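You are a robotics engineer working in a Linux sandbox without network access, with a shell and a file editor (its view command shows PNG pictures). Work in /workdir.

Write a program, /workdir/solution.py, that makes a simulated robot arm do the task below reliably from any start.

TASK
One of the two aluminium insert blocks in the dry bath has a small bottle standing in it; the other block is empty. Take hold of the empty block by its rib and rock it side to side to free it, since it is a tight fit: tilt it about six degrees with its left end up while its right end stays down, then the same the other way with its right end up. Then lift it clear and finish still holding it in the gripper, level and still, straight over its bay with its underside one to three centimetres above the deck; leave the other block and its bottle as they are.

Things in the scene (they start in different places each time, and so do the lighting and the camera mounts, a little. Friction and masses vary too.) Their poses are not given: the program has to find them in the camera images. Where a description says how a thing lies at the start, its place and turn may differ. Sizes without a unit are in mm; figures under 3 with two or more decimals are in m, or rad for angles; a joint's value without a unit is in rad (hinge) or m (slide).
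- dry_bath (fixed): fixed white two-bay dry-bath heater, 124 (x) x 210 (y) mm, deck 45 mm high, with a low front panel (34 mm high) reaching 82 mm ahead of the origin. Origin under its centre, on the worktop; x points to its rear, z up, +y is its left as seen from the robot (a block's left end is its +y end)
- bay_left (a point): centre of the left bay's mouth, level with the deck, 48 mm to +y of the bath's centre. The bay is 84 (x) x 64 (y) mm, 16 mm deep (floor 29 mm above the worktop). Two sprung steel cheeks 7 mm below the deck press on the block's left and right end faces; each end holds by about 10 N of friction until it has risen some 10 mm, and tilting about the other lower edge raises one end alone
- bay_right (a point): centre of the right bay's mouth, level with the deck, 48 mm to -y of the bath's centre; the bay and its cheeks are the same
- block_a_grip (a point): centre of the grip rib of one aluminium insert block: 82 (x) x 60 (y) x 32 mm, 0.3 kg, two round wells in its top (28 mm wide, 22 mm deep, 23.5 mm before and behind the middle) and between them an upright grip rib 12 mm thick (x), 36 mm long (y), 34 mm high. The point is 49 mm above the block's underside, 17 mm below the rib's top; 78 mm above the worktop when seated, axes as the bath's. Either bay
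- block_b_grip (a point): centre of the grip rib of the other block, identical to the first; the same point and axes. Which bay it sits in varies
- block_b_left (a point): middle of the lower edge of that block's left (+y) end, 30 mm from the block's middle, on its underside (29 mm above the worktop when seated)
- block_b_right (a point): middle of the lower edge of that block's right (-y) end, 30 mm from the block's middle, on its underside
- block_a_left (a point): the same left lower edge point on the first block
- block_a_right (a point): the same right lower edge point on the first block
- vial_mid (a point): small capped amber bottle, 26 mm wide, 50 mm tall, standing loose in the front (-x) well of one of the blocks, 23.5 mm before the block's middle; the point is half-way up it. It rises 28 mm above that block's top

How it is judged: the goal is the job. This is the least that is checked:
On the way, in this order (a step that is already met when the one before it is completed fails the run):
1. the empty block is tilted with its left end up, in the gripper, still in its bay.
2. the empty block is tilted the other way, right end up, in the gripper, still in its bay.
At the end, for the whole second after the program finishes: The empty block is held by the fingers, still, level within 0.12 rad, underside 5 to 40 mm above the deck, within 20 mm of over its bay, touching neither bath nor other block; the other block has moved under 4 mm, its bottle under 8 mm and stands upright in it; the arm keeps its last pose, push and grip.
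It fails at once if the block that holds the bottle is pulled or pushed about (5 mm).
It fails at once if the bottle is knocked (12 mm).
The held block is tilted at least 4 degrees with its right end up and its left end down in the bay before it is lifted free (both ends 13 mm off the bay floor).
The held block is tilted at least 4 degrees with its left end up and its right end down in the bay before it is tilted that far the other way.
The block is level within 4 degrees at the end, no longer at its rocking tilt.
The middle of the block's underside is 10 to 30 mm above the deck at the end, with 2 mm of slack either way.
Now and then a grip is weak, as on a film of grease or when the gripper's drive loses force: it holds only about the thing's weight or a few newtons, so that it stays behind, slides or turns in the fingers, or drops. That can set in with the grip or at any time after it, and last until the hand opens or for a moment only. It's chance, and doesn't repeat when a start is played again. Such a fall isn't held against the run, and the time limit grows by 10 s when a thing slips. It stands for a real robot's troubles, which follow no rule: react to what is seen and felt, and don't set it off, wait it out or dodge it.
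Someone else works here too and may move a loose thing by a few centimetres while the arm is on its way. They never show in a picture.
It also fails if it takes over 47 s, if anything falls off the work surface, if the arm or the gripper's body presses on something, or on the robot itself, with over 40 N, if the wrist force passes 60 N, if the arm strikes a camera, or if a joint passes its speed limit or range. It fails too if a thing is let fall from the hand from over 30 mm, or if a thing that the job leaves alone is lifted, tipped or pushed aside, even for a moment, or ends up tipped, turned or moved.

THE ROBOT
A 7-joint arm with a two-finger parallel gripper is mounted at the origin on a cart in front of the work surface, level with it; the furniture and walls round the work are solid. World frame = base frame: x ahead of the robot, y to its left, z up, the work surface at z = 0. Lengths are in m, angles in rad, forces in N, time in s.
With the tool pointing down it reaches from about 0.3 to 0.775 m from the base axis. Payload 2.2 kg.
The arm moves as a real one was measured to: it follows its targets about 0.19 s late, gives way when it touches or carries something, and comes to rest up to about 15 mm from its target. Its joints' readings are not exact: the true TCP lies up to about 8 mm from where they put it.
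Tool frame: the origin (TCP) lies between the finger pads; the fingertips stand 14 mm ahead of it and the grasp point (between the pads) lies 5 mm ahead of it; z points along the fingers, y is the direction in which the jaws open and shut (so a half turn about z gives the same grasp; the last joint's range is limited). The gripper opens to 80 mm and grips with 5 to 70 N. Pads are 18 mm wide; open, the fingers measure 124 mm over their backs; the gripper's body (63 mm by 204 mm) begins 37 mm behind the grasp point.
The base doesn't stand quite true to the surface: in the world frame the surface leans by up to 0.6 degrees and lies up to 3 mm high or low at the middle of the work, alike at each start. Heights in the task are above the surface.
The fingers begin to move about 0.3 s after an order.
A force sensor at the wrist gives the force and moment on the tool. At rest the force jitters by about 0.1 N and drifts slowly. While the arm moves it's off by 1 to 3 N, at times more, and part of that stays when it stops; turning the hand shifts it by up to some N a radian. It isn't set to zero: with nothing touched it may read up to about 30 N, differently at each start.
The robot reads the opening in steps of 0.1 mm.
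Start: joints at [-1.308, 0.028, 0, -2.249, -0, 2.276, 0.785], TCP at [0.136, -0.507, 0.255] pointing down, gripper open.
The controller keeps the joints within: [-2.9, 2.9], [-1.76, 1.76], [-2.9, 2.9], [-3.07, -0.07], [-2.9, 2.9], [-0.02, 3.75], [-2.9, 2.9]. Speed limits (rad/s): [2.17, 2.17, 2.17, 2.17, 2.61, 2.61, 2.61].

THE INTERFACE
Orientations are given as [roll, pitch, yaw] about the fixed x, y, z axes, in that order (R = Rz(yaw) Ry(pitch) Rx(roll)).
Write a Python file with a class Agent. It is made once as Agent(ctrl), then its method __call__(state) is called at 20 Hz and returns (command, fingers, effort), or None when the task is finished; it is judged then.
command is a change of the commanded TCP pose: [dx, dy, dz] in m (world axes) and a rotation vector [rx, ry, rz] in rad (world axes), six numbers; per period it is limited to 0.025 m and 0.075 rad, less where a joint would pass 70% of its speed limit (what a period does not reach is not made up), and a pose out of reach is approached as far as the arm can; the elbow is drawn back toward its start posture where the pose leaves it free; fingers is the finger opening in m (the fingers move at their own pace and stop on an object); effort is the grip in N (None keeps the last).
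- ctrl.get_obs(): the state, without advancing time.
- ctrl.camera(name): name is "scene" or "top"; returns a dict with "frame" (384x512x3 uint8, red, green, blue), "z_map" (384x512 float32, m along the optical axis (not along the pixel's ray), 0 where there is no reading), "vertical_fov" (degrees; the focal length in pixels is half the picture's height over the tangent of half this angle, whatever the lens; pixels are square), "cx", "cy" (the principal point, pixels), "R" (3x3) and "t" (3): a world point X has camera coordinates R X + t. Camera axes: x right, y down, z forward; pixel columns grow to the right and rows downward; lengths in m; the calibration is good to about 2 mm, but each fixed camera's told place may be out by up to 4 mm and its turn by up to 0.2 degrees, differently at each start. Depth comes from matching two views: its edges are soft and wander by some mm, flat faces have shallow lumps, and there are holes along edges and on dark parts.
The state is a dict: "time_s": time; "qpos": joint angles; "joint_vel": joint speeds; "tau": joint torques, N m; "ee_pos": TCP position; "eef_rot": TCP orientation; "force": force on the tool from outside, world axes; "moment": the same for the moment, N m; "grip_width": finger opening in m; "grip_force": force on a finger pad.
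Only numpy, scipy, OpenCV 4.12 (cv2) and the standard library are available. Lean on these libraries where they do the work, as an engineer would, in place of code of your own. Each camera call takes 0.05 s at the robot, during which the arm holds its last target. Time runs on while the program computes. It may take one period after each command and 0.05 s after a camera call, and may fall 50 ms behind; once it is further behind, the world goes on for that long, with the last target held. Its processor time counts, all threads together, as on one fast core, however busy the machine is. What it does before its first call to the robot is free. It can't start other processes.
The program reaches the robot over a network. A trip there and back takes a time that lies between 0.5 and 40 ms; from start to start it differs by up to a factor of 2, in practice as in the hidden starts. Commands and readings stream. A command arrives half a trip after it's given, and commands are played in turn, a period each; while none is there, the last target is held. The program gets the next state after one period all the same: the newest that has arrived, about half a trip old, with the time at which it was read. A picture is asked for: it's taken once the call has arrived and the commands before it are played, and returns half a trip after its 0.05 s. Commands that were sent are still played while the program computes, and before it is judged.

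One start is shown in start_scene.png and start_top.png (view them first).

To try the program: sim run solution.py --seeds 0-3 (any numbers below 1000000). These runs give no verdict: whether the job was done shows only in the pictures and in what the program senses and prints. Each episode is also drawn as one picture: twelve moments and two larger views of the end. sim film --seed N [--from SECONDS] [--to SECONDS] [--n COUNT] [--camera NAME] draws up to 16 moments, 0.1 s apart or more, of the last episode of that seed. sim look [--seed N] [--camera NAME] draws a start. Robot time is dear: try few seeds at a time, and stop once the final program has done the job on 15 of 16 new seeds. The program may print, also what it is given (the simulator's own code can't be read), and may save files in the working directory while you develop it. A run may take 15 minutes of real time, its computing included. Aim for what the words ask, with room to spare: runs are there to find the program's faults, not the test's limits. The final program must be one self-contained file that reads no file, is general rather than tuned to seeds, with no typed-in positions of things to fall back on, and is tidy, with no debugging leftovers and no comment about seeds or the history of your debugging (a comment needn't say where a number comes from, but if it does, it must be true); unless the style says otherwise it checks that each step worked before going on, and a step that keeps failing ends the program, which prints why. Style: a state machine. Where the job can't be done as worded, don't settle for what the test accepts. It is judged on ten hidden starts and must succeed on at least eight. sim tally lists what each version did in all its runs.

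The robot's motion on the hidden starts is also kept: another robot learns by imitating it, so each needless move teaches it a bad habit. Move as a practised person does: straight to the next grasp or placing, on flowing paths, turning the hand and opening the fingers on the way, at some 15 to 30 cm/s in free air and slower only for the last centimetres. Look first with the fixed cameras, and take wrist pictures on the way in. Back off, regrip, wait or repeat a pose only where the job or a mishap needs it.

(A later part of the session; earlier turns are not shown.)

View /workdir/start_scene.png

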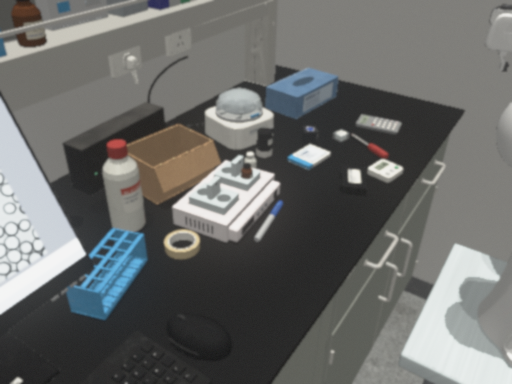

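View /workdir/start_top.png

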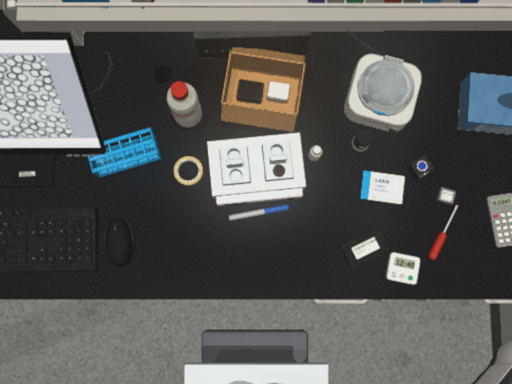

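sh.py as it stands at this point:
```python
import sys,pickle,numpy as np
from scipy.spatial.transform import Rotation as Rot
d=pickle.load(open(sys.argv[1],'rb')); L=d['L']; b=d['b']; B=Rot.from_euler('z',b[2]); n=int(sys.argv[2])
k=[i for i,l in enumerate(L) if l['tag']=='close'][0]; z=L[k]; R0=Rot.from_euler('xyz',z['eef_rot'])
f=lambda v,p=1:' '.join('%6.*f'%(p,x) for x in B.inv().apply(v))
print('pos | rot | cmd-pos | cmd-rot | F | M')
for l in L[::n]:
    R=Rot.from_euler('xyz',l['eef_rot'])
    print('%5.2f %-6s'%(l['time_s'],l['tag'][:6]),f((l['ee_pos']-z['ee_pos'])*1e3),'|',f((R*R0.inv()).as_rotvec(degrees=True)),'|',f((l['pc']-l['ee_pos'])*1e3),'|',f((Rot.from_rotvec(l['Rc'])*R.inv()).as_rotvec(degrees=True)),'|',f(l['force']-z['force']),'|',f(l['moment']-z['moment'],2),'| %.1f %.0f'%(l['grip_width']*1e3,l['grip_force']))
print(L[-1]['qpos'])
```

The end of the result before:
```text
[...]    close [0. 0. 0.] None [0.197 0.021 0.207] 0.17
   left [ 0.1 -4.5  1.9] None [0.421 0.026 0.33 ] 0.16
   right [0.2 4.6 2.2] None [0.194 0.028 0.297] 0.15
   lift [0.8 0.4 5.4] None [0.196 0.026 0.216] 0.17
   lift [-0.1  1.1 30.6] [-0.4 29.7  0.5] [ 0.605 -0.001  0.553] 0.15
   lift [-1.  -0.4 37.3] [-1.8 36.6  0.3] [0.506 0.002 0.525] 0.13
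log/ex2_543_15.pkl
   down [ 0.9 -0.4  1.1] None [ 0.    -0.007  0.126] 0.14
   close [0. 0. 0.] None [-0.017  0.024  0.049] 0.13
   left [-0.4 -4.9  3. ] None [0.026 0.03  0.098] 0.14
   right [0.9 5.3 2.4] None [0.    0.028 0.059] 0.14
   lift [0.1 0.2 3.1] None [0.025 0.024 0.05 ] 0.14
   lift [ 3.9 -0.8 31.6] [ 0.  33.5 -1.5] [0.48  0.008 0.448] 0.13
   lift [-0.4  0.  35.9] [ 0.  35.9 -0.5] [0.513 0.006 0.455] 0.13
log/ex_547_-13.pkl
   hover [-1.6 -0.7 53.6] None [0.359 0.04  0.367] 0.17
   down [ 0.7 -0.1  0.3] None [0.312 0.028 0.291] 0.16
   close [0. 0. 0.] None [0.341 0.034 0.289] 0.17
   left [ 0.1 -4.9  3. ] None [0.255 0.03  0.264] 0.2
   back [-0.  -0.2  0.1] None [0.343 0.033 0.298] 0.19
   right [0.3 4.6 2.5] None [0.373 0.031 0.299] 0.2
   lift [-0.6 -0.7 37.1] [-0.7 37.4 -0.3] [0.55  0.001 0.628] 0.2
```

```bash
cd /workdir; cat > hook.py <<'E'

import pickle
class _Ctrl:
    def __init__(s,c,a): s.c=c; s.a=a
    def get_obs(s): return s.c.get_obs()
    def camera(s,n):
        p=s.c.camera(n); s.a.pics.append((s.a.name(),n,p,s.c.get_obs())); return p
_Base=Agent
class Agent(_Base):
    def __init__(s,ctrl):
        s.L=[]; s.pics=[]; s.n=Counter(); s.fault=None; s.done=False; super().__init__(_Ctrl(ctrl,s))
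    def name(s):
        g=s.commands.gi_yieldfrom; return g.__name__ if g else 'x'
    def __call__(s,st):
        nt=len(s.tilts_left); out=super().__call__(st); a=s.arm; nm=s.name(); s.n[nm]+=1
        if PICS and len(s.tilts_left)<nt: s.ctrl.camera('scene'); s.pics[-1]=('left' if nt==2 else 'right',)+s.pics[-1][1:]
        if FAULT and out is not None:
            f=FAULT[int(s.bath.origin[0]*1e3)%len(FAULT)] if not isinstance(FAULT,dict) else FAULT[min(FAULT,key=lambda k:abs(k-s.bath.origin[0]*1e3))]
            if not s.done and nm==f[0] and s.n[nm]>=f[1]: s.done=True; s.fault=f[2]; print('FAULT',f,st['time_s'])
            if s.fault:
                s.fault-=1
                if out[1]>0.012: s.fault=0
                else: out=(out[0],f[3],f[4])
        if a: s.L.append(dict(t=st['time_s'],nm=nm,pose=a.pose,target=a.target,bias=a.bias.copy(),F=a.forces[-1]-a.force_zero,M=s.bath.rotation.inv().apply(st['moment']),w=a.width,gf=a.grip_force,g=s.gripped,q=st['qpos'],model=None if s.gripped is None else s.tilted(a.pose[3]-s.gripped[3])))
        if out is None:
            fn='/workdir/log/%s_%.0f_%.0f.pkl'%(TAG,*(s.bath.origin[:2]*1e3)); pickle.dump(dict(L=s.L,pics=s.pics),open(fn,'wb'))
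            R=[l for l in s.L if l['nm']=='rock']; dz=[(l['pose'][2]-l['model'][2])*1e3 for l in R]; ro=[np.degrees(l['pose'][3]-l['g'][3]) for l in s.L if l['g'] is not None]
            print(fn,dict(s.n),'dz %.1f..%.1f roll %.1f..%.1f'%(min(dz),max(dz),min(ro),max(ro)),'end',np.round((a.pose-s.gripped)*[1e3,1e3,1e3,57.3,57.3,57.3],1),'dx %.1f'%(s.gripped[0]*1e3),'q7 %.2f'%max(l['q'][6] for l in s.L),np.round(getattr(s.bath,'dbg',0),3))
        return out
E
cat > mk.sh <<'E'
{ cat solution.py; echo "TAG='$1'; PICS=$2; FAULT=$3"; cat hook.py; } > dev.py
E
cat > sh.py <<'E'
import sys,pickle,numpy as np
L=pickle.load(open(sys.argv[1],'rb'))['L']; n=int(sys.argv[2]); t0=float(sys.argv[3]); t1=float(sys.argv[4]) if len(sys.argv)>4 else 99
k=[i for i,l in enumerate(L) if l['g'] is not None][0]; g=L[k]['g']; M0=L[k-6]['M']; U=np.array([1e3]*3+[57.3]*3)
f=lambda v,p=1:' '.join('%5.*f'%(p,x) for x in v)
print('pose-gripped | bias | F | M | dzmodel w gf')
for l in L[::n]:
  if t0<=l['t']<=t1: print('%5.2f %-7s'%(l['t'],l['nm'][:7]),f((l['pose']-g)*U),'|',f(l['bias']*U),'|',f(l['F']),'|',f((l['M']-M0)[:2],2),'| %4.1f %.1f %.0f'%(0 if l['model'] is None else (l['pose']-l['model'])[2]*1e3,l['w']*1e3,l['gf']))
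E
sh mk.sh a True None; sim run dev.py --seeds 4-7; python sh.py log/a_462* 2 3
```

```text
seed 4: ran (19.42 s, 0.15 s of it while the program computed)
  peaks (forces smoothed over 0.04 s; joint_speed as a share of its limit): {'wrist_N': 27.53, 'joint_speed': 0.23}
  printed:
    rock: the rib slipped in the fingers; trying again
    rock: the rib slipped in the fingers; trying again
    rock: the rib slipped in the fingers; trying again
    Stopped: rock failed 4 times: the rib slipped in the fingers
    /workdir/log/a_544_4.pkl {'approach': 81, 'grip': 68, 'rock': 46, 'reseat': 102, 'regrasp': 60, 'x': 1} dz -1.5..0.0 roll -0.1..4.3 end [ 0.3 -0.9 -1.2  1.5  0.  -0.4] dx 4.1 q7 0.79 0
seed 5: ran (11.62 s, 0.37 s of it while the program computed)
  peaks (forces smoothed over 0.04 s; joint_speed as a share of its limit): {'wrist_N': 16.7, 'joint_speed': 0.27}
  printed:
    Holding the block 20 mm above the deck, 0.3 degrees from level
    /workdir/log/a_462_108.pkl {'approach': 84, 'grip': 17, 'rock': 55, 'lift': 36, 'inspect': 1, 'x': 1} dz -0.9..0.4 roll -6.3..6.3 end [-1.4  0.4 35.5  0.1 -0.3 -0. ] dx 2.3 q7 0.79 [0.586 0.001 0.674]
seed 6: ran (11.12 s, 0.33 s of it while the program computed)
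  peaks (forces smoothed over 0.04 s; joint_speed as a share of its limit): {'wrist_N': 17.33, 'joint_speed': 0.36}
  printed:
    Holding the block 20 mm above the deck, 0.5 degrees from level
    /workdir/log/a_488_-6.pkl {'approach': 72, 'grip': 17, 'rock': 54, 'lift': 40, 'inspect': 1, 'x': 1} dz -0.6..0.1 roll -6.2..6.3 end [-1.7  0.6 36.1  0.   0.   0. ] dx -0.3 q7 2.57 [ 0.527 -0.007  0.555]
seed 7: ran (11.27 s, 0.32 s of it while the program computed)
  peaks (forces smoothed over 0.04 s; joint_speed as a share of its limit): {'wrist_N': 13.51, 'joint_speed': 0.31}
  printed:
    Holding the block 20 mm above the deck, 0.5 degrees from level
    /workdir/log/a_541_15.pkl {'approach': 75, 'grip': 17, 'rock': 54, 'lift': 40, 'inspect': 1, 'x': 1} dz -0.7..0.0 roll -6.2..6.2 end [-1.9  0.9 36.   0.1  0.1  0. ] dx 1.8 q7 2.38 [0.513 0.004 0.455]
seed 4 drawn, picture: /workdir/pics/film_17_4.png
seed 5 drawn, picture: /workdir/pics/film_17_5.png
seed 6 drawn, picture: /workdir/pics/film_17_6.png
seed 7 drawn, picture: /workdir/pics/film_17_7.png
4 run
pose-gripped | bias | F | M | dzmodel w gf
 3.09 approac -53.5 -151.9  87.4  -0.2  -0.4 -33.6 |   0.0   0.0   0.0   0.0   0.0   0.0 |   4.4 -18.8  -2.3 | -0.01  0.10 |  0.0 56.0 0
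 3.19 approac -46.1 -126.3  84.0  -0.2  -0.5 -27.9 |   0.0   0.0   0.0   0.0   0.0   0.0 |   6.3 -20.0  -0.4 | -0.02  0.09 |  0.0 56.0 0
 3.29 approac -38.8 -100.6  80.4  -0.3  -0.5 -22.2 |   0.0   0.0   0.0   0.0   0.0   0.0 |   4.7 -19.1   1.0 | -0.03  0.07 |  0.0 56.0 0
 3.39 approac -31.4 -75.4  76.6  -0.4  -0.4 -16.7 |   0.0   0.0   0.0   0.0   0.0   0.0 |   6.1 -18.7  -2.3 | -0.01  0.05 |  0.0 56.0 0
 3.49 approac -24.3 -51.6  72.7  -0.2  -0.4 -11.7 |   0.1   0.0  -0.2   0.0   0.0   0.0 |   4.0 -20.0  -2.8 |  0.02  0.01 |  0.0 56.0 0
 3.59 approac -18.3 -30.7  68.5   0.0  -0.3  -7.5 |   0.9   0.2  -0.9   0.0   0.0   0.1 |   5.3 -18.1  -2.8 |  0.04  0.02 |  0.0 56.0 0
 3.69 approac -13.5 -14.6  64.0   0.3  -0.1  -4.3 |   2.1   0.4  -2.0   0.0   0.1   0.2 |   7.0 -17.1  -2.8 |  0.07 -0.00 |  0.0 56.0 0
 3.79 approac  -9.3  -5.3  58.6   0.3   0.1  -2.1 |   3.7   0.3  -3.1  -0.0   0.1   0.4 |   0.5  -0.8   0.0 |  0.06 -0.03 |  0.0 56.0 0
 3.89 approac  -5.7  -1.9  52.0   0.2   0.5  -0.8 |   4.8   0.3  -3.7  -0.0   0.1   0.6 |   0.4   0.4  -0.5 |  0.02 -0.01 |  0.0 56.0 0
 3.99 approac  -2.3  -1.8  44.5   0.1   0.6  -0.2 |   5.1   0.6  -3.7  -0.0   0.0   0.6 |   0.5  -0.6   0.8 | -0.01 -0.05 |  0.0 56.0 0
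 4.09 approac  -0.3  -2.3  36.2   0.1   0.6   0.1 |   4.6   1.0  -3.5   0.0  -0.1   0.7 |   0.5  -0.8   0.6 | -0.03 -0.07 |  0.0 56.0 0
 4.19 approac  -0.3  -2.4  27.6   0.3   0.6   0.4 |   3.9   1.5  -3.2  -0.0  -0.1   0.7 |   0.1  -1.0   0.8 | -0.06 -0.03 |  0.0 56.0 0
 4.29 approac  -1.2  -1.6  19.7   0.3   0.6   0.7 |   3.5   1.8  -3.0  -0.0  -0.2   0.6 |  -0.1  -1.1   0.9 | -0.04 -0.04 |  0.0 56.0 0
 4.39 approac  -2.3  -0.9  12.6   0.3   0.6   0.9 |   3.4   1.9  -3.0  -0.1  -0.3   0.5 |   0.5  -0.8   0.7 | -0.03 -0.01 |  0.0 56.0 0
 4.49 approac  -3.1  -0.6   6.7   0.2   0.6   0.8 |   3.6   1.9  -2.9  -0.1  -0.4   0.4 |  -0.4  -0.4   0.4 | -0.01 -0.03 |  0.0 56.0 0
 4.59 grip     -3.3  -0.7   2.6   0.2   0.6   0.7 |   3.9   1.8  -2.8  -0.1  -0.4   0.4 |  -0.1  -0.3  -0.4 | -0.05 -0.03 |  0.0 56.0 0
 4.69 grip     -2.8  -1.1   0.4   0.1   0.5   0.7 |   4.1   1.9  -2.6  -0.1  -0.5   0.3 |  -0.1  -0.1  -0.1 | -0.03 -0.04 |  0.0 56.0 0
 4.79 grip     -1.8  -1.4  -0.0  -0.0   0.4   0.7 |   4.0   2.1  -2.2  -0.1  -0.5   0.2 |  -0.3  -0.3   0.0 | -0.02 -0.04 |  0.0 56.0 0
 4.89 grip     -1.0  -1.2   0.2  -0.1   0.3   0.7 |   3.7   2.2  -1.9   0.0  -0.6   0.2 |  -0.2   0.0  -0.0 | -0.01 -0.02 |  0.0 56.0 0
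 4.99 grip     -0.8  -0.9   0.2  -0.2   0.2   0.8 |   3.2   2.3  -1.7   0.1  -0.5   0.1 |  -0.0  -0.1  -0.0 | -0.02 -0.01 |  0.0 50.6 0
 5.09 grip     -0.8  -0.6   0.1  -0.2   0.1   0.8 |   2.8   2.3  -1.4   0.2  -0.5   0.0 |   0.1   0.2   0.2 |  0.00 -0.00 |  0.0 41.0 0
 5.19 grip     -1.0  -0.3  -0.0  -0.2   0.1   0.6 |   2.4   2.1  -1.0   0.3  -0.5  -0.1 |   0.2  -0.1   0.1 | -0.01 -0.01 |  0.0 31.2 0
 5.29 grip     -1.0   0.0  -0.1  -0.1   0.2   0.3 |   2.4   2.1  -1.0   0.3  -0.5  -0.1 |  -0.1  -0.2  -0.1 | -0.02 -0.01 |  0.0 21.2 0
 5.39 grip     -0.1   0.2   0.1   0.0  -0.0   0.1 |   2.4   2.1  -1.0   0.3  -0.5  -0.1 |   0.2   0.9  -0.7 |  0.17  0.14 |  0.0 11.6 67
 5.49 rock     -0.1   0.2  -0.1  -0.0  -0.0  -0.0 |   0.0   1.4  -7.7   0.5  -0.3   0.2 |   0.6  -0.6   0.6 | -0.10 -0.14 | -0.1 11.6 70
 5.59 rock      0.0   0.2  -0.2  -0.1  -0.1  -0.1 |   0.0   1.4 -15.4   0.5  -0.3   0.2 |  -0.8  -0.9   4.8 | -0.13  0.40 | -0.3 11.6 70
 5.69 rock      0.0   0.2  -0.3  -0.2  -0.1  -0.1 |   0.0   1.4 -15.4   0.6  -0.3   0.2 |  -5.3  -3.7  13.3 | -0.61  1.33 | -0.4 11.6 70
 5.79 rock      0.0   0.2  -0.3  -0.1  -0.1  -0.2 |   0.0   1.4 -15.4   0.6  -0.3   0.2 |  -5.9  -4.4  15.2 | -0.83  1.54 | -0.4 11.6 70
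 5.89 rock      0.0   0.2  -0.3   0.4  -0.1  -0.2 |   0.0   1.4 -11.8   0.7  -0.3   0.2 |  -5.6  -4.5  15.1 | -1.14  1.41 | -0.5 11.6 70
 5.99 rock      0.0   0.1  -0.2   1.1  -0.1  -0.1 |   0.0   1.4  -8.5   0.8  -0.3   0.2 |  -5.0  -3.1  13.7 | -1.26  1.27 | -0.8 11.6 70
 6.09 rock      0.1  -0.6   0.2   2.0   0.0  -0.1 |   0.0   1.4  -6.0   1.0  -0.3   0.2 |  -4.5  -3.2  11.1 | -1.37  1.13 | -0.8 11.6 70
 6.19 rock      0.1  -1.7   0.9   3.2   0.2  -0.1 |   0.0   1.4  -4.7   1.1  -0.3   0.2 |  -4.3  -3.9   8.9 | -1.32  0.97 | -0.7 11.6 70
 6.29 rock      0.2  -2.9   1.5   4.5   0.3  -0.2 |   0.0   1.4  -4.1   1.2  -0.3   0.2 |  -4.9  -2.8   7.8 | -1.13  0.92 | -0.6 11.6 70
 6.39 rock      0.2  -3.8   2.0   5.4   0.4  -0.2 |   0.0   1.4  -3.9   1.3  -0.3   0.2 |  -4.2  -2.6   7.2 | -1.07  0.88 | -0.5 11.6 70
 6.49 rock      0.2  -4.3   2.3   6.0   0.4  -0.2 |   0.0   1.4  -3.9   1.3  -0.3   0.2 |  -3.7  -2.7   6.9 | -1.05  0.80 | -0.5 11.6 70
 6.66 rock      0.3  -4.5   2.4   6.3   0.5  -0.2 |   0.0   1.4  -4.0   1.3  -0.3   0.2 |  -3.5  -2.8   7.0 | -1.14  0.75 | -0.5 11.6 70
 6.76 rock      0.3  -4.6   2.5   6.3   0.5  -0.2 |   0.0   1.4  -4.3   1.2  -0.3   0.2 |  -3.4  -3.1   6.4 | -1.18  0.69 | -0.5 11.6 70
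 6.86 rock      0.3  -4.6   2.5   6.3   0.5  -0.2 |   0.0   1.4  -4.5   1.2  -0.3   0.2 |  -3.4  -3.0   6.6 | -1.16  0.70 | -0.5 11.6 70
 6.96 rock      0.3  -4.6   2.4   6.3   0.5  -0.2 |   0.0   1.4  -4.6   1.1  -0.3   0.2 |  -3.5  -2.9   7.3 | -1.14  0.75 | -0.5 11.6 70
 7.06 rock      0.2  -4.5   2.4   6.1   0.4  -0.1 |   0.0   1.4  -4.3   1.0  -0.3   0.2 |  -3.8  -3.0   8.1 | -1.08  0.85 | -0.5 11.6 70
 7.16 rock      0.1  -4.4   2.4   5.8   0.2  -0.0 |   0.0   1.4  -3.9   0.7  -0.3   0.2 |  -3.3  -2.8   7.7 | -0.81  0.75 | -0.4 11.6 70
 7.26 rock     -0.0  -3.6   2.1   5.0  -0.1   0.0 |   0.0   1.4  -3.8   0.4  -0.3   0.2 |  -2.2  -3.1   7.4 | -0.81  0.74 | -0.3 11.6 70
 7.36 rock     -0.3  -2.5   1.7   3.8  -0.5   0.0 |   0.0   1.4  -3.9   0.1  -0.3   0.2 |  -0.8  -1.8   5.4 | -0.62  0.45 | -0.2 11.6 70
 7.46 rock     -0.7  -1.3   1.4   2.3  -0.7   0.1 |   0.0   1.4  -5.7  -0.1  -0.3   0.2 |   1.2  -1.8   1.2 | -0.32 -0.07 |  0.3 11.6 70
 7.56 rock     -0.8  -0.0   0.8   0.8  -0.8   0.1 |   0.0   1.4  -8.3  -0.4  -0.3   0.2 |   0.8  -1.1   1.4 | -0.25 -0.16 |  0.4 11.6 70
 7.66 rock     -0.5   0.9   0.4  -0.8  -0.8   0.1 |   0.0   1.4 -10.1  -0.6  -0.3   0.2 |  -0.3  -1.3   3.7 |  0.00  0.29 | -0.0 11.6 70
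 7.76 rock     -0.5   2.1   0.9  -2.2  -0.8   0.0 |   0.0   1.4 -11.2  -0.8  -0.3   0.2 |   0.2  -1.6   4.4 | -0.09  0.23 | -0.2 11.6 70
 7.86 rock     -0.4   3.1   1.3  -3.4  -0.8  -0.0 |   0.0   1.4 -11.7  -0.9  -0.3   0.2 |  -0.5  -2.1   6.1 | -0.07  0.42 | -0.4 11.6 70
 7.96 rock     -0.3   4.0   1.6  -4.4  -0.8  -0.0 |   0.0   1.4 -12.0  -1.1  -0.3   0.2 |  -0.8  -1.9   6.9 | -0.11  0.46 | -0.5 11.6 70
 8.06 rock     -0.3   4.7   2.0  -5.1  -0.8  -0.0 |   0.0   1.4 -12.1  -1.3  -0.3   0.2 |  -0.2  -1.4   6.5 | -0.02  0.38 | -0.5 11.6 70
 8.16 rock     -0.3   5.1   2.1  -5.6  -0.9  -0.0 |   0.0   1.4 -12.0  -1.4  -0.3   0.2 |  -1.0  -1.7   7.3 | -0.04  0.51 | -0.5 11.6 70
 8.26 lift     -0.2   5.3   2.2  -5.9  -0.9  -0.0 |   0.0   1.4  -8.5  -1.5  -0.3   0.2 |  -1.2  -1.3   7.7 |  0.01  0.57 | -0.6 11.6 70
 8.43 lift     -0.2   5.5   2.3  -6.1  -0.9  -0.0 |   0.0   1.4  -1.6  -1.5  -0.3   0.2 |  -0.9  -1.4   6.5 |  0.09  0.56 | -0.6 11.6 70
 8.53 lift     -0.2   5.6   2.5  -6.2  -0.8  -0.0 |   0.0   1.4   5.2  -1.5  -0.3   0.2 |   0.2  -0.6   1.9 |  0.24  0.19 | -0.4 11.6 70
 8.62 lift     -0.2   5.5   2.6  -6.2  -0.8  -0.0 |   0.0   1.4  12.0  -1.5  -0.3   0.2 |   0.4   0.1  -1.0 |  0.42  0.10 | -0.3 11.6 70
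 8.72 lift     -0.1   5.5   2.7  -6.3  -0.7  -0.0 |   0.0   1.4  15.5  -1.4  -0.3   0.2 |   0.2   0.1  -3.2 |  0.46  0.18 | -0.2 11.6 70
 8.82 lift     -0.1   5.5   3.1  -6.2  -0.7  -0.2 |   0.0   1.4  15.9  -1.2  -0.3   0.2 |  -0.3  -0.7  -7.0 |  0.20  0.08 |  0.2 11.6 70
 8.93 lift      0.3   5.0   3.7  -5.7  -0.4  -0.3 |   0.0   1.4  16.6  -0.7  -0.3   0.2 |  -0.5  -0.2  -7.7 |  0.31  0.16 |  1.0 11.6 70
 9.03 lift      0.7   4.3   5.3  -4.8   0.2  -0.4 |   0.0   1.4  17.6  -0.2  -0.3   0.2 |  -0.6  -0.1  -8.9 |  0.32 -0.01 |  3.0 11.6 70
 9.12 lift      1.5   3.5   9.2  -3.5   0.7  -0.4 |   0.0   1.4   7.2   0.2  -0.3   0.2 |  -2.5  -0.8  -1.6 | -0.55  0.37 |  7.4 11.6 70
 9.22 lift      2.4   1.1  16.2  -2.2   0.8  -0.4 |  -0.3   1.4   7.3   0.6  -0.4   0.2 |  -1.4  -0.4  -4.7 |  0.07  0.34 | 15.1 11.6 70
 9.32 lift      3.2   1.3  21.7  -0.9   0.6  -0.3 |  -1.2   1.1   6.7   0.9  -0.5   0.2 |   0.6   0.6  -2.2 |  0.06 -0.05 | 21.3 11.6 70
 9.43 lift      3.4   1.6  23.9  -0.3   0.1  -0.2 |  -2.2   0.7   6.3   0.9  -0.5   0.2 |  -0.0  -0.0  -3.4 |  0.02 -0.08 | 23.8 11.6 70
 9.53 lift      1.4   1.3  24.1  -0.2   0.0  -0.2 |  -2.8   0.3   6.9   1.0  -0.5   0.2 |  -0.2  -0.5  -3.9 | -0.02  0.02 | 24.0 11.6 70
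 9.62 lift     -0.0   1.2  25.2  -0.1   0.0  -0.1 |  -2.9  -0.1   8.2   1.1  -0.5   0.2 |  -0.1  -0.1  -3.6 | -0.00  0.03 | 25.1 11.6 70
 9.72 lift      0.3   1.4  28.1   0.0  -0.2  -0.1 |  -2.9  -0.5   9.7   1.1  -0.5   0.2 |   0.8   0.1  -3.8 | -0.02  0.02 | 28.1 11.6 70
 9.82 lift      1.5   2.1  32.2   0.3  -0.6  -0.1 |  -3.3  -1.0  10.5   1.0  -0.4   0.2 |  -0.4  -0.5  -3.3 | -0.01  0.00 | 32.0 11.6 70
 9.93 lift      2.3   2.4  35.6   0.5  -0.9  -0.1 |  -3.9  -1.8  10.6   0.9  -0.3   0.2 |   0.1   0.2  -2.9 | -0.03 -0.02 | 35.4 11.6 70
10.03 lift      1.6   2.0  37.0   0.4  -0.8  -0.1 |  -4.5  -2.4  10.3   0.7  -0.1   0.2 |  -0.3  -0.3  -3.0 | -0.03 -0.02 | 36.8 11.6 70
10.12 inspect   0.1   1.2  36.7   0.3  -0.5  -0.1 |  -4.6  -2.6  10.2   0.7  -0.0   0.2 |   0.0   0.0  -3.1 | -0.03  0.01 | 36.5 11.6 70
```

```bash
cd /workdir; python sh.py log/a_544* 2 4.4 13
```

```text
pose-gripped | bias | F | M | dzmodel w gf
 4.47 grip     -5.3  -2.1  -1.6  -0.5   0.8   0.1 |   5.0   0.3  -2.2  -0.2  -0.3   0.6 |  -0.1   0.0   0.2 | -0.04  0.00 |  0.0 56.0 0
 4.57 grip     -4.2  -1.9  -1.3  -0.6   0.6   0.1 |   4.8   0.8  -1.6  -0.1  -0.4   0.6 |  -0.1   0.5   0.1 | -0.02  0.00 |  0.0 56.0 0
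 4.67 grip     -3.4  -0.9  -0.7  -0.6   0.5   0.2 |   4.4   1.0  -1.2   0.1  -0.4   0.6 |   0.4   0.2   0.1 | -0.02 -0.00 |  0.0 54.4 0
 4.77 grip     -3.3   0.3  -0.6  -0.5   0.5   0.2 |   3.8   0.9  -0.9   0.2  -0.4   0.6 |   0.1  -0.4   0.5 | -0.01  0.02 |  0.0 46.0 0
 4.87 grip     -3.5   0.8  -0.8  -0.4   0.5   0.2 |   3.3   0.6  -0.5   0.3  -0.4   0.5 |  -0.0   0.3   0.2 |  0.00  0.00 |  0.0 36.1 0
 4.97 grip     -3.3   0.5  -1.0  -0.3   0.6   0.1 |   3.1   0.4  -0.3   0.4  -0.4   0.5 |  -0.5  -0.1  -0.3 | -0.03  0.00 |  0.0 26.2 0
 5.07 grip     -1.6   0.1  -0.5  -0.1   0.3   0.1 |   3.1   0.4  -0.3   0.4  -0.4   0.5 |   3.9   1.9  -2.3 |  0.25 -0.98 |  0.0 16.2 2
 5.17 rock      0.0   0.0   0.0   0.0   0.0   0.0 |  -2.0   0.0  -3.6   0.3   0.1   0.6 |   0.8   0.3  -0.5 |  0.04 -0.20 |  0.0 11.6 69
 5.27 rock     -0.1   0.1  -0.2  -0.0   0.0  -0.0 |  -2.0   0.0 -11.4   0.3   0.1   0.6 |   0.9  -0.2   1.7 | -0.04 -0.20 | -0.2 11.6 69
 5.37 rock     -0.0   0.1  -0.5  -0.1  -0.0  -0.1 |  -2.0   0.0 -15.3   0.3   0.1   0.6 |   0.2   0.1   2.6 |  0.01 -0.11 | -0.6 11.6 69
 5.47 rock      0.2   0.2  -0.8  -0.1  -0.1  -0.1 |  -2.0   0.0 -15.3   0.3   0.1   0.6 |  -0.8  -0.6   6.9 | -0.20  0.39 | -0.8 11.6 70
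 5.57 rock      0.3   0.1  -0.8   0.2   0.0  -0.1 |  -2.0   0.0 -15.3   0.4   0.1   0.6 |  -0.9  -0.4   6.9 | -0.35  0.48 | -0.9 11.6 70
 5.67 rock      0.5   0.0  -0.9   0.7   0.1  -0.0 |  -2.0   0.0 -15.0   0.5   0.1   0.6 |  -1.5  -1.9   9.0 | -0.78  0.72 | -1.3 11.6 70
 5.77 reseat    0.6  -0.4  -0.9   1.4   0.3  -0.0 |  -2.0   0.0 -12.8   0.5   0.1   0.6 |  -4.0  -1.6  12.5 | -0.93  1.23 | -1.6 11.6 70
 5.87 reseat    0.6  -1.3  -0.4   2.4   0.5   0.0 |  -2.0   0.0 -10.5   0.5   0.1   0.6 |  -4.3  -1.5  11.8 | -0.78  1.19 | -1.6 11.6 70
 5.97 reseat    0.6  -2.1   0.1   3.1   0.5   0.0 |  -2.0   0.0  -9.2   0.5   0.1   0.6 |  -3.3  -0.6   9.0 | -0.48  0.97 | -1.4 11.6 70
 6.07 reseat    0.6  -2.3   0.3   3.4   0.6   0.0 |  -2.0   0.0  -8.4   0.7   0.1   0.6 |  -2.5  -1.0   7.4 | -0.70  0.75 | -1.4 11.6 70
 6.17 reseat    0.5  -2.1  -0.6   3.6   0.5   0.1 |  -2.0   0.0 -13.7   0.9   0.1   0.6 |  -0.1  -0.2  -0.5 | -0.15 -0.01 | -2.4 14.4 0
 6.27 reseat   -0.4  -2.1  -2.8   4.0   0.4   0.2 |  -2.0   0.0 -22.6   1.0   0.1   0.6 |  -0.4  -0.7  -0.0 | -0.16  0.01 | -4.8 14.9 0
 6.37 reseat   -0.8  -2.0  -6.0   4.2   0.3   0.3 |  -2.0   0.0 -31.2   1.0   0.1   0.6 |   0.2  -0.4   1.1 | -0.16 -0.14 | -8.1 14.9 0
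 6.47 reseat   -0.7  -1.0  -8.5   4.2   0.1   0.4 |  -2.0   0.0 -35.5   0.8   0.1   0.6 |  -8.1  -1.9  17.1 | -0.13  1.70 | -10.5 14.9 8
 6.57 reseat   -0.8  -0.8  -8.7   3.8  -0.0   0.5 |  -2.0   0.0 -34.9   0.5   0.1   0.6 |  -8.5  -2.6  24.2 | -0.37  1.80 | -10.5 14.9 12
 6.67 reseat   -1.0  -0.6  -8.7   2.8  -0.3   0.5 |  -2.0   0.0 -32.7   0.1   0.1   0.6 |  -7.7  -3.9  25.5 | -0.57  1.66 | -10.1 14.9 13
 6.77 reseat   -1.0  -0.3  -8.7   1.7  -0.7   0.5 |  -2.0   0.0 -30.2  -0.2   0.1   0.6 |  -7.7  -4.4  25.0 | -0.79  1.67 | -9.6 15.1 15
 6.87 reseat   -1.0  -0.0  -8.6   1.0  -1.0   0.4 |  -2.0   0.0 -28.3  -0.5   0.1   0.6 |  -7.5  -4.3  23.9 | -0.83  1.70 | -9.1 15.1 13
 6.97 reseat   -0.9   0.1  -8.5   0.5  -1.1   0.5 |  -1.1  -0.1 -28.7  -1.5   1.2   0.1 |  -6.7  -4.0  22.9 | -0.75  1.61 | -8.8 15.1 13
 7.07 reseat   -0.9   0.2  -8.5   0.3  -1.2   0.5 |  -0.4   0.0 -24.3  -1.2   1.0   0.2 |  -6.9  -3.8  21.8 | -0.66  1.59 | -8.7 15.1 12
 7.17 reseat   -0.9   0.2  -8.4   0.3  -1.3   0.6 |   1.1   0.3 -14.7  -0.6   0.4   0.3 |  -6.0  -3.2  18.9 | -0.58  1.42 | -8.5 15.1 11
 7.27 reseat   -0.8   0.2  -8.2   0.3  -1.3   0.6 |   2.6   0.5  -5.1   0.0  -0.1   0.5 |  -4.6  -2.1  12.8 | -0.39  1.14 | -8.4 15.1 9
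 7.37 reseat   -0.7   0.3  -8.0   0.3  -1.3   0.6 |   3.3   0.6  -0.7   0.3  -0.4   0.5 |  -3.3  -1.1   5.6 | -0.26  0.91 | -8.1 15.1 6
 7.47 regrasp  -0.4   0.3  -7.5   0.3  -1.3   0.6 |   3.3   0.6  -0.5   0.3  -0.4   0.5 |  -0.6  -0.1   0.2 | -0.06  0.13 | -7.7 15.1 0
 7.57 regrasp   1.1   0.8  -6.3   0.3  -1.5   0.6 |   3.3   0.6  -0.5   0.3  -0.4   0.5 |  -0.2  -0.3   0.3 | -0.06  0.06 | -6.4 14.9 0
 7.67 regrasp   1.9   1.1  -5.3   0.4  -1.6   0.6 |   3.3   0.6  -0.5   0.3  -0.4   0.5 |  -2.4  -0.4  -1.6 | -0.08  0.50 | -5.5 15.1 1
 7.77 regrasp   1.9   1.1  -5.3   0.4  -1.6   0.6 |   3.3   0.6  -0.5   0.3  -0.4   0.5 |  -2.2  -0.5  -1.5 | -0.09  0.49 | -5.5 15.1 1
 7.87 regrasp   2.3   1.2  -4.9   0.4  -1.7   0.6 |   3.3   0.6  -0.5   0.3  -0.4   0.5 |   0.2   0.2   0.1 | -0.03  0.09 | -5.1 20.4 0
 7.97 regrasp   2.7   1.3  -4.3   0.4  -1.8   0.7 |   3.3   0.6  -0.5   0.3  -0.4   0.5 |  -0.2   0.2  -0.1 | -0.05  0.06 | -4.5 29.9 0
 8.07 regrasp   2.8   1.4  -4.0   0.4  -1.8   0.7 |   2.2   0.2   1.2   0.3  -0.2   0.5 |  -0.1  -0.4  -0.2 | -0.04  0.06 | -4.2 39.9 0
 8.17 regrasp   3.0   1.5  -3.7   0.5  -1.8   0.6 |   1.1  -0.2   2.8   0.4  -0.1   0.5 |  -0.1  -0.7  -0.3 | -0.05  0.08 | -3.9 49.9 0
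 8.27 regrasp   3.2   1.5  -2.1   0.6  -1.8   0.5 |  -0.2  -0.6   4.0   0.3   0.0   0.5 |   0.1   0.0   0.2 | -0.04  0.02 | -2.5 55.2 0
 8.37 regrasp   1.6   0.8  -0.5   0.5  -1.2   0.4 |  -1.3  -0.9   4.7   0.3   0.1   0.5 |  -0.6  -0.1  -0.0 | -0.03  0.04 | -0.8 56.0 0
 8.47 regrasp  -0.3  -0.1   1.0   0.3  -0.6   0.3 |  -2.4  -1.0   4.9   0.2   0.3   0.5 |  -0.8  -0.1   0.1 | -0.05  0.05 |  0.8 56.0 0
 8.57 grip     -1.4  -0.1   1.9   0.2  -0.3   0.3 |  -3.5  -1.1   4.8   0.2   0.4   0.4 |   0.4  -0.2  -0.2 | -0.06  0.00 |  1.8 56.0 0
 8.67 grip     -2.4   0.3   1.8   0.1  -0.1   0.3 |  -4.4  -1.2   4.7   0.1   0.5   0.4 |   0.9   0.3   0.0 | -0.03 -0.01 |  1.8 56.0 0
 8.77 grip     -3.5   0.7   1.4   0.0   0.1   0.3 |  -5.0  -1.5   4.7   0.1   0.6   0.4 |   0.1   0.2  -0.0 | -0.02  0.02 |  1.4 56.0 0
 8.87 grip     -3.9   0.7   1.1   0.0   0.2   0.3 |  -5.4  -1.9   4.7   0.0   0.7   0.3 |  -0.1  -0.2   0.0 | -0.03  0.04 |  1.1 56.0 0
 8.97 grip     -4.1   0.3   0.9  -0.0   0.2   0.2 |  -5.7  -2.1   4.9   0.0   0.7   0.3 |   0.4  -0.0   0.1 | -0.05  0.00 |  0.9 50.6 0
 9.07 grip     -4.0  -0.2   0.8  -0.1   0.2   0.2 |  -6.0  -2.2   5.1  -0.0   0.8   0.3 |  -0.0  -0.1   0.1 | -0.05 -0.00 |  0.8 41.0 0
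 9.17 grip     -4.0  -0.4   0.8  -0.1   0.2   0.1 |  -6.4  -2.2   5.3  -0.0   0.8   0.2 |  -0.1  -0.0   0.3 | -0.04 -0.00 |  0.8 31.2 0
 9.27 grip     -4.1  -0.3   0.8  -0.1   0.3   0.1 |  -6.4  -2.2   5.3  -0.0   0.8   0.2 |   7.0  -0.7   1.4 | -0.17 -1.62 |  0.7 21.2 4
 9.37 grip     -1.2  -0.5   2.9  -0.0  -0.0  -0.0 |  -6.4  -2.2   5.3  -0.0   0.8   0.2 |   8.1   1.4  -6.5 |  0.20 -2.10 |  2.9 11.7 69
 9.47 rock     -0.9  -0.7   3.1   0.0  -0.1  -0.1 | -10.6  -1.9  -4.1  -0.1   1.4   0.4 |   4.3   1.2  -2.5 |  0.23 -1.10 | -0.0 11.6 69
 9.57 rock     -0.9  -0.7   3.1  -0.0  -0.1  -0.1 | -10.6  -1.9 -11.9  -0.1   1.4   0.4 |   4.2   0.9  -1.9 |  0.20 -1.09 | -0.0 11.6 69
 9.67 rock     -0.9  -0.7   2.9  -0.0  -0.1  -0.2 | -10.6  -1.9 -11.9  -0.1   1.4   0.4 |   4.4   0.8   2.4 |  0.14 -1.09 | -0.2 11.6 69
 9.77 rock     -0.9  -0.7   2.7   0.1  -0.0  -0.2 | -10.6  -1.9 -11.9  -0.1   1.4   0.4 |   4.3   0.4   3.4 |  0.04 -1.06 | -0.4 11.6 69
 9.87 rock     -0.8  -0.8   2.6   0.5   0.1  -0.3 | -10.6  -1.9 -13.7  -0.1   1.4   0.4 |   4.0  -0.2   2.6 | -0.09 -1.00 | -0.7 11.6 69
 9.97 rock     -0.7  -1.4   2.2   1.1   0.2  -0.3 | -10.6  -1.9 -15.5   0.1   1.4   0.4 |   3.4   0.2   3.8 |  0.04 -0.79 | -1.4 11.6 69
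10.07 reseat   -0.4  -1.8   2.0   2.0   0.2  -0.3 | -10.6  -1.9 -16.3   0.1   1.4   0.4 |   2.4   0.1   6.8 | -0.34 -0.39 | -2.1 11.6 69
10.17 reseat   -0.1  -2.6   2.1   3.0   0.4  -0.2 | -10.6  -1.9 -15.4   0.1   1.4   0.4 |   0.5   1.0  10.5 | -0.14  0.31 | -2.5 11.6 69
10.27 reseat   -0.0  -2.9   2.2   3.3   0.5  -0.2 | -10.6  -1.9 -13.9   0.1   1.4   0.4 |   0.7   0.7   9.9 | -0.34  0.18 | -2.6 11.6 69
10.37 reseat   -0.3  -3.1   1.9   3.5   0.6  -0.2 | -10.6  -1.9 -13.7   0.3   1.4   0.4 |   1.5   0.6   1.0 | -0.01 -0.30 | -2.9 13.2 1
10.47 reseat   -1.3  -2.8   0.5   3.7   0.5  -0.1 | -10.6  -1.9 -21.7   0.5   1.4   0.4 |   3.7   0.5   2.2 |  0.03 -0.86 | -4.4 14.8 2
10.57 reseat   -1.5  -2.9  -0.2   4.0   0.4  -0.1 | -10.6  -1.9 -29.4   0.6   1.4   0.4 |   3.3   0.8   3.3 |  0.13 -0.72 | -5.3 15.1 2
10.67 reseat   -1.5  -3.1  -3.3   4.0   0.3  -0.1 | -10.6  -1.9 -36.6   0.6   1.4   0.4 |   3.9   0.4   4.6 |  0.11 -0.89 | -8.3 15.1 2
10.77 reseat   -1.4  -3.4  -8.7   4.1   0.1  -0.2 | -10.6  -1.9 -39.3   0.4   1.4   0.4 | -11.3  -4.7  41.6 | -0.38  2.28 | -13.8 15.1 25
10.87 reseat   -1.6  -3.3  -8.7   3.6  -0.0   0.0 | -10.6  -1.9 -35.9  -0.0   1.4   0.4 |  -4.2  -2.9  24.6 | -0.36  0.82 | -13.5 15.1 17
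10.97 reseat   -1.6  -3.0  -8.7   2.5  -0.4   0.0 | -10.6  -1.9 -34.2  -0.5   1.4   0.4 |  -2.8  -3.4  24.0 | -0.55  0.66 | -13.0 15.1 17
11.07 reseat   -1.6  -2.7  -8.6   1.5  -0.7  -0.0 | -10.6  -1.9 -32.4  -0.9   1.4   0.4 |  -3.1  -3.3  23.6 | -0.60  0.69 | -12.5 15.1 19
11.17 reseat   -1.6  -2.6  -8.6   0.8  -1.0  -0.1 | -10.6  -1.9 -31.1  -1.1   1.4   0.4 |  -2.8  -3.4  22.3 | -0.49  0.74 | -12.1 15.2 20
11.27 reseat   -1.6  -2.5  -8.6   0.4  -1.1  -0.1 |  -9.6  -0.2 -27.4  -2.0   2.2   0.3 |  -2.3  -3.3  21.3 | -0.54  0.62 | -11.9 15.2 19
11.37 reseat   -1.6  -2.5  -8.5   0.3  -1.1  -0.1 |  -8.7  -0.7 -18.4  -1.5   1.8   0.3 |  -2.2  -3.0  19.8 | -0.48  0.54 | -11.8 15.2 19
11.47 reseat   -1.5  -2.4  -8.4   0.3  -1.1  -0.0 |  -7.4  -1.5  -5.8  -0.7   1.3   0.3 |  -0.6  -2.2  14.5 | -0.42  0.30 | -11.6 15.1 14
11.57 reseat   -1.3  -2.4  -8.1   0.3  -1.2  -0.0 |  -6.4  -2.1   3.2  -0.1   0.9   0.3 |   1.6  -0.8   5.8 | -0.19 -0.14 | -11.3 15.1 11
11.67 reseat   -1.2  -2.3  -7.7   0.3  -1.2  -0.0 |  -6.2  -2.2   5.2  -0.0   0.8   0.3 |   1.5   0.2  -0.5 | -0.12 -0.16 | -10.9 15.1 4
11.77 regrasp  -0.8  -2.2  -6.3   0.3  -1.3  -0.1 |  -6.2  -2.2   5.2  -0.0   0.8   0.3 |  -0.0   0.1  -0.6 | -0.04  0.06 | -9.6 15.1 0
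11.87 regrasp  -0.3  -1.9  -3.1   0.4  -1.3  -0.0 |  -6.2  -2.2   5.2  -0.0   0.8   0.3 |  -0.4  -0.3   0.4 | -0.04  0.06 | -6.4 14.9 0
11.97 regrasp   0.1  -1.6  -0.1   0.4  -1.4  -0.0 |  -6.2  -2.2   5.2  -0.0   0.8   0.3 |  -0.0   0.1   0.8 | -0.03  0.04 | -3.4 14.9 0
12.07 regrasp   0.1  -1.6   1.5   0.4  -1.4  -0.0 |  -6.2  -2.2   5.2  -0.0   0.8   0.3 |  -0.1   0.2   0.1 | -0.05  0.04 | -1.8 16.7 0
12.17 regrasp  -0.1  -1.7   1.7   0.4  -1.4  -0.0 |  -6.2  -2.2   5.2  -0.0   0.8   0.3 |  -0.1   0.1   0.2 | -0.04  0.06 | -1.6 25.1 0
12.27 regrasp  -0.5  -1.8   1.4   0.4  -1.4  -0.0 |  -6.4  -2.3   5.1   0.0   0.8   0.3 |  -0.0   0.2  -0.3 | -0.05  0.05 | -1.8 34.8 0
12.37 regrasp  -0.7  -1.9   1.3   0.4  -1.4  -0.0 |  -6.7  -2.5   5.2   0.1   0.9   0.2 |   0.2  -0.1   0.1 | -0.03  0.03 | -2.0 44.8 0
12.47 regrasp  -1.3  -2.1   1.0   0.4  -1.2  -0.0 |  -6.8  -2.7   5.3   0.1   0.9   0.2 |   0.0  -0.1   0.1 | -0.05  0.03 | -2.3 53.8 0
12.57 regrasp  -2.8  -2.3   0.5   0.2  -0.8  -0.0 |  -6.7  -2.7   5.5   0.2   0.9   0.2 |  -0.0  -0.2  -0.2 | -0.05  0.03 | -2.6 55.7 0
12.67 grip     -4.9  -2.3   0.4   0.1  -0.3   0.0 |  -6.2  -2.5   5.8   0.2   0.9   0.2 |   0.1   0.3   0.0 | -0.06  0.03 | -2.7 56.0 0
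12.77 grip     -6.1  -1.7   0.9   0.0   0.0   0.1 |  -5.8  -2.2   6.0   0.3   0.9   0.2 |   0.0  -0.0  -0.0 | -0.02  0.02 | -2.2 56.0 0
12.87 grip     -6.7  -1.3   1.5  -0.0   0.2   0.2 |  -5.4  -1.9   6.0   0.2   1.0   0.2 |   0.0   0.0  -0.1 | -0.04  0.01 | -1.6 56.0 0
12.97 grip     -7.3  -1.3   1.8  -0.1   0.4   0.2 |  -4.8  -1.6   5.9   0.2   1.0   0.2 |  -0.1  -0.1   0.2 | -0.03  0.01 | -1.4 56.0 0
```

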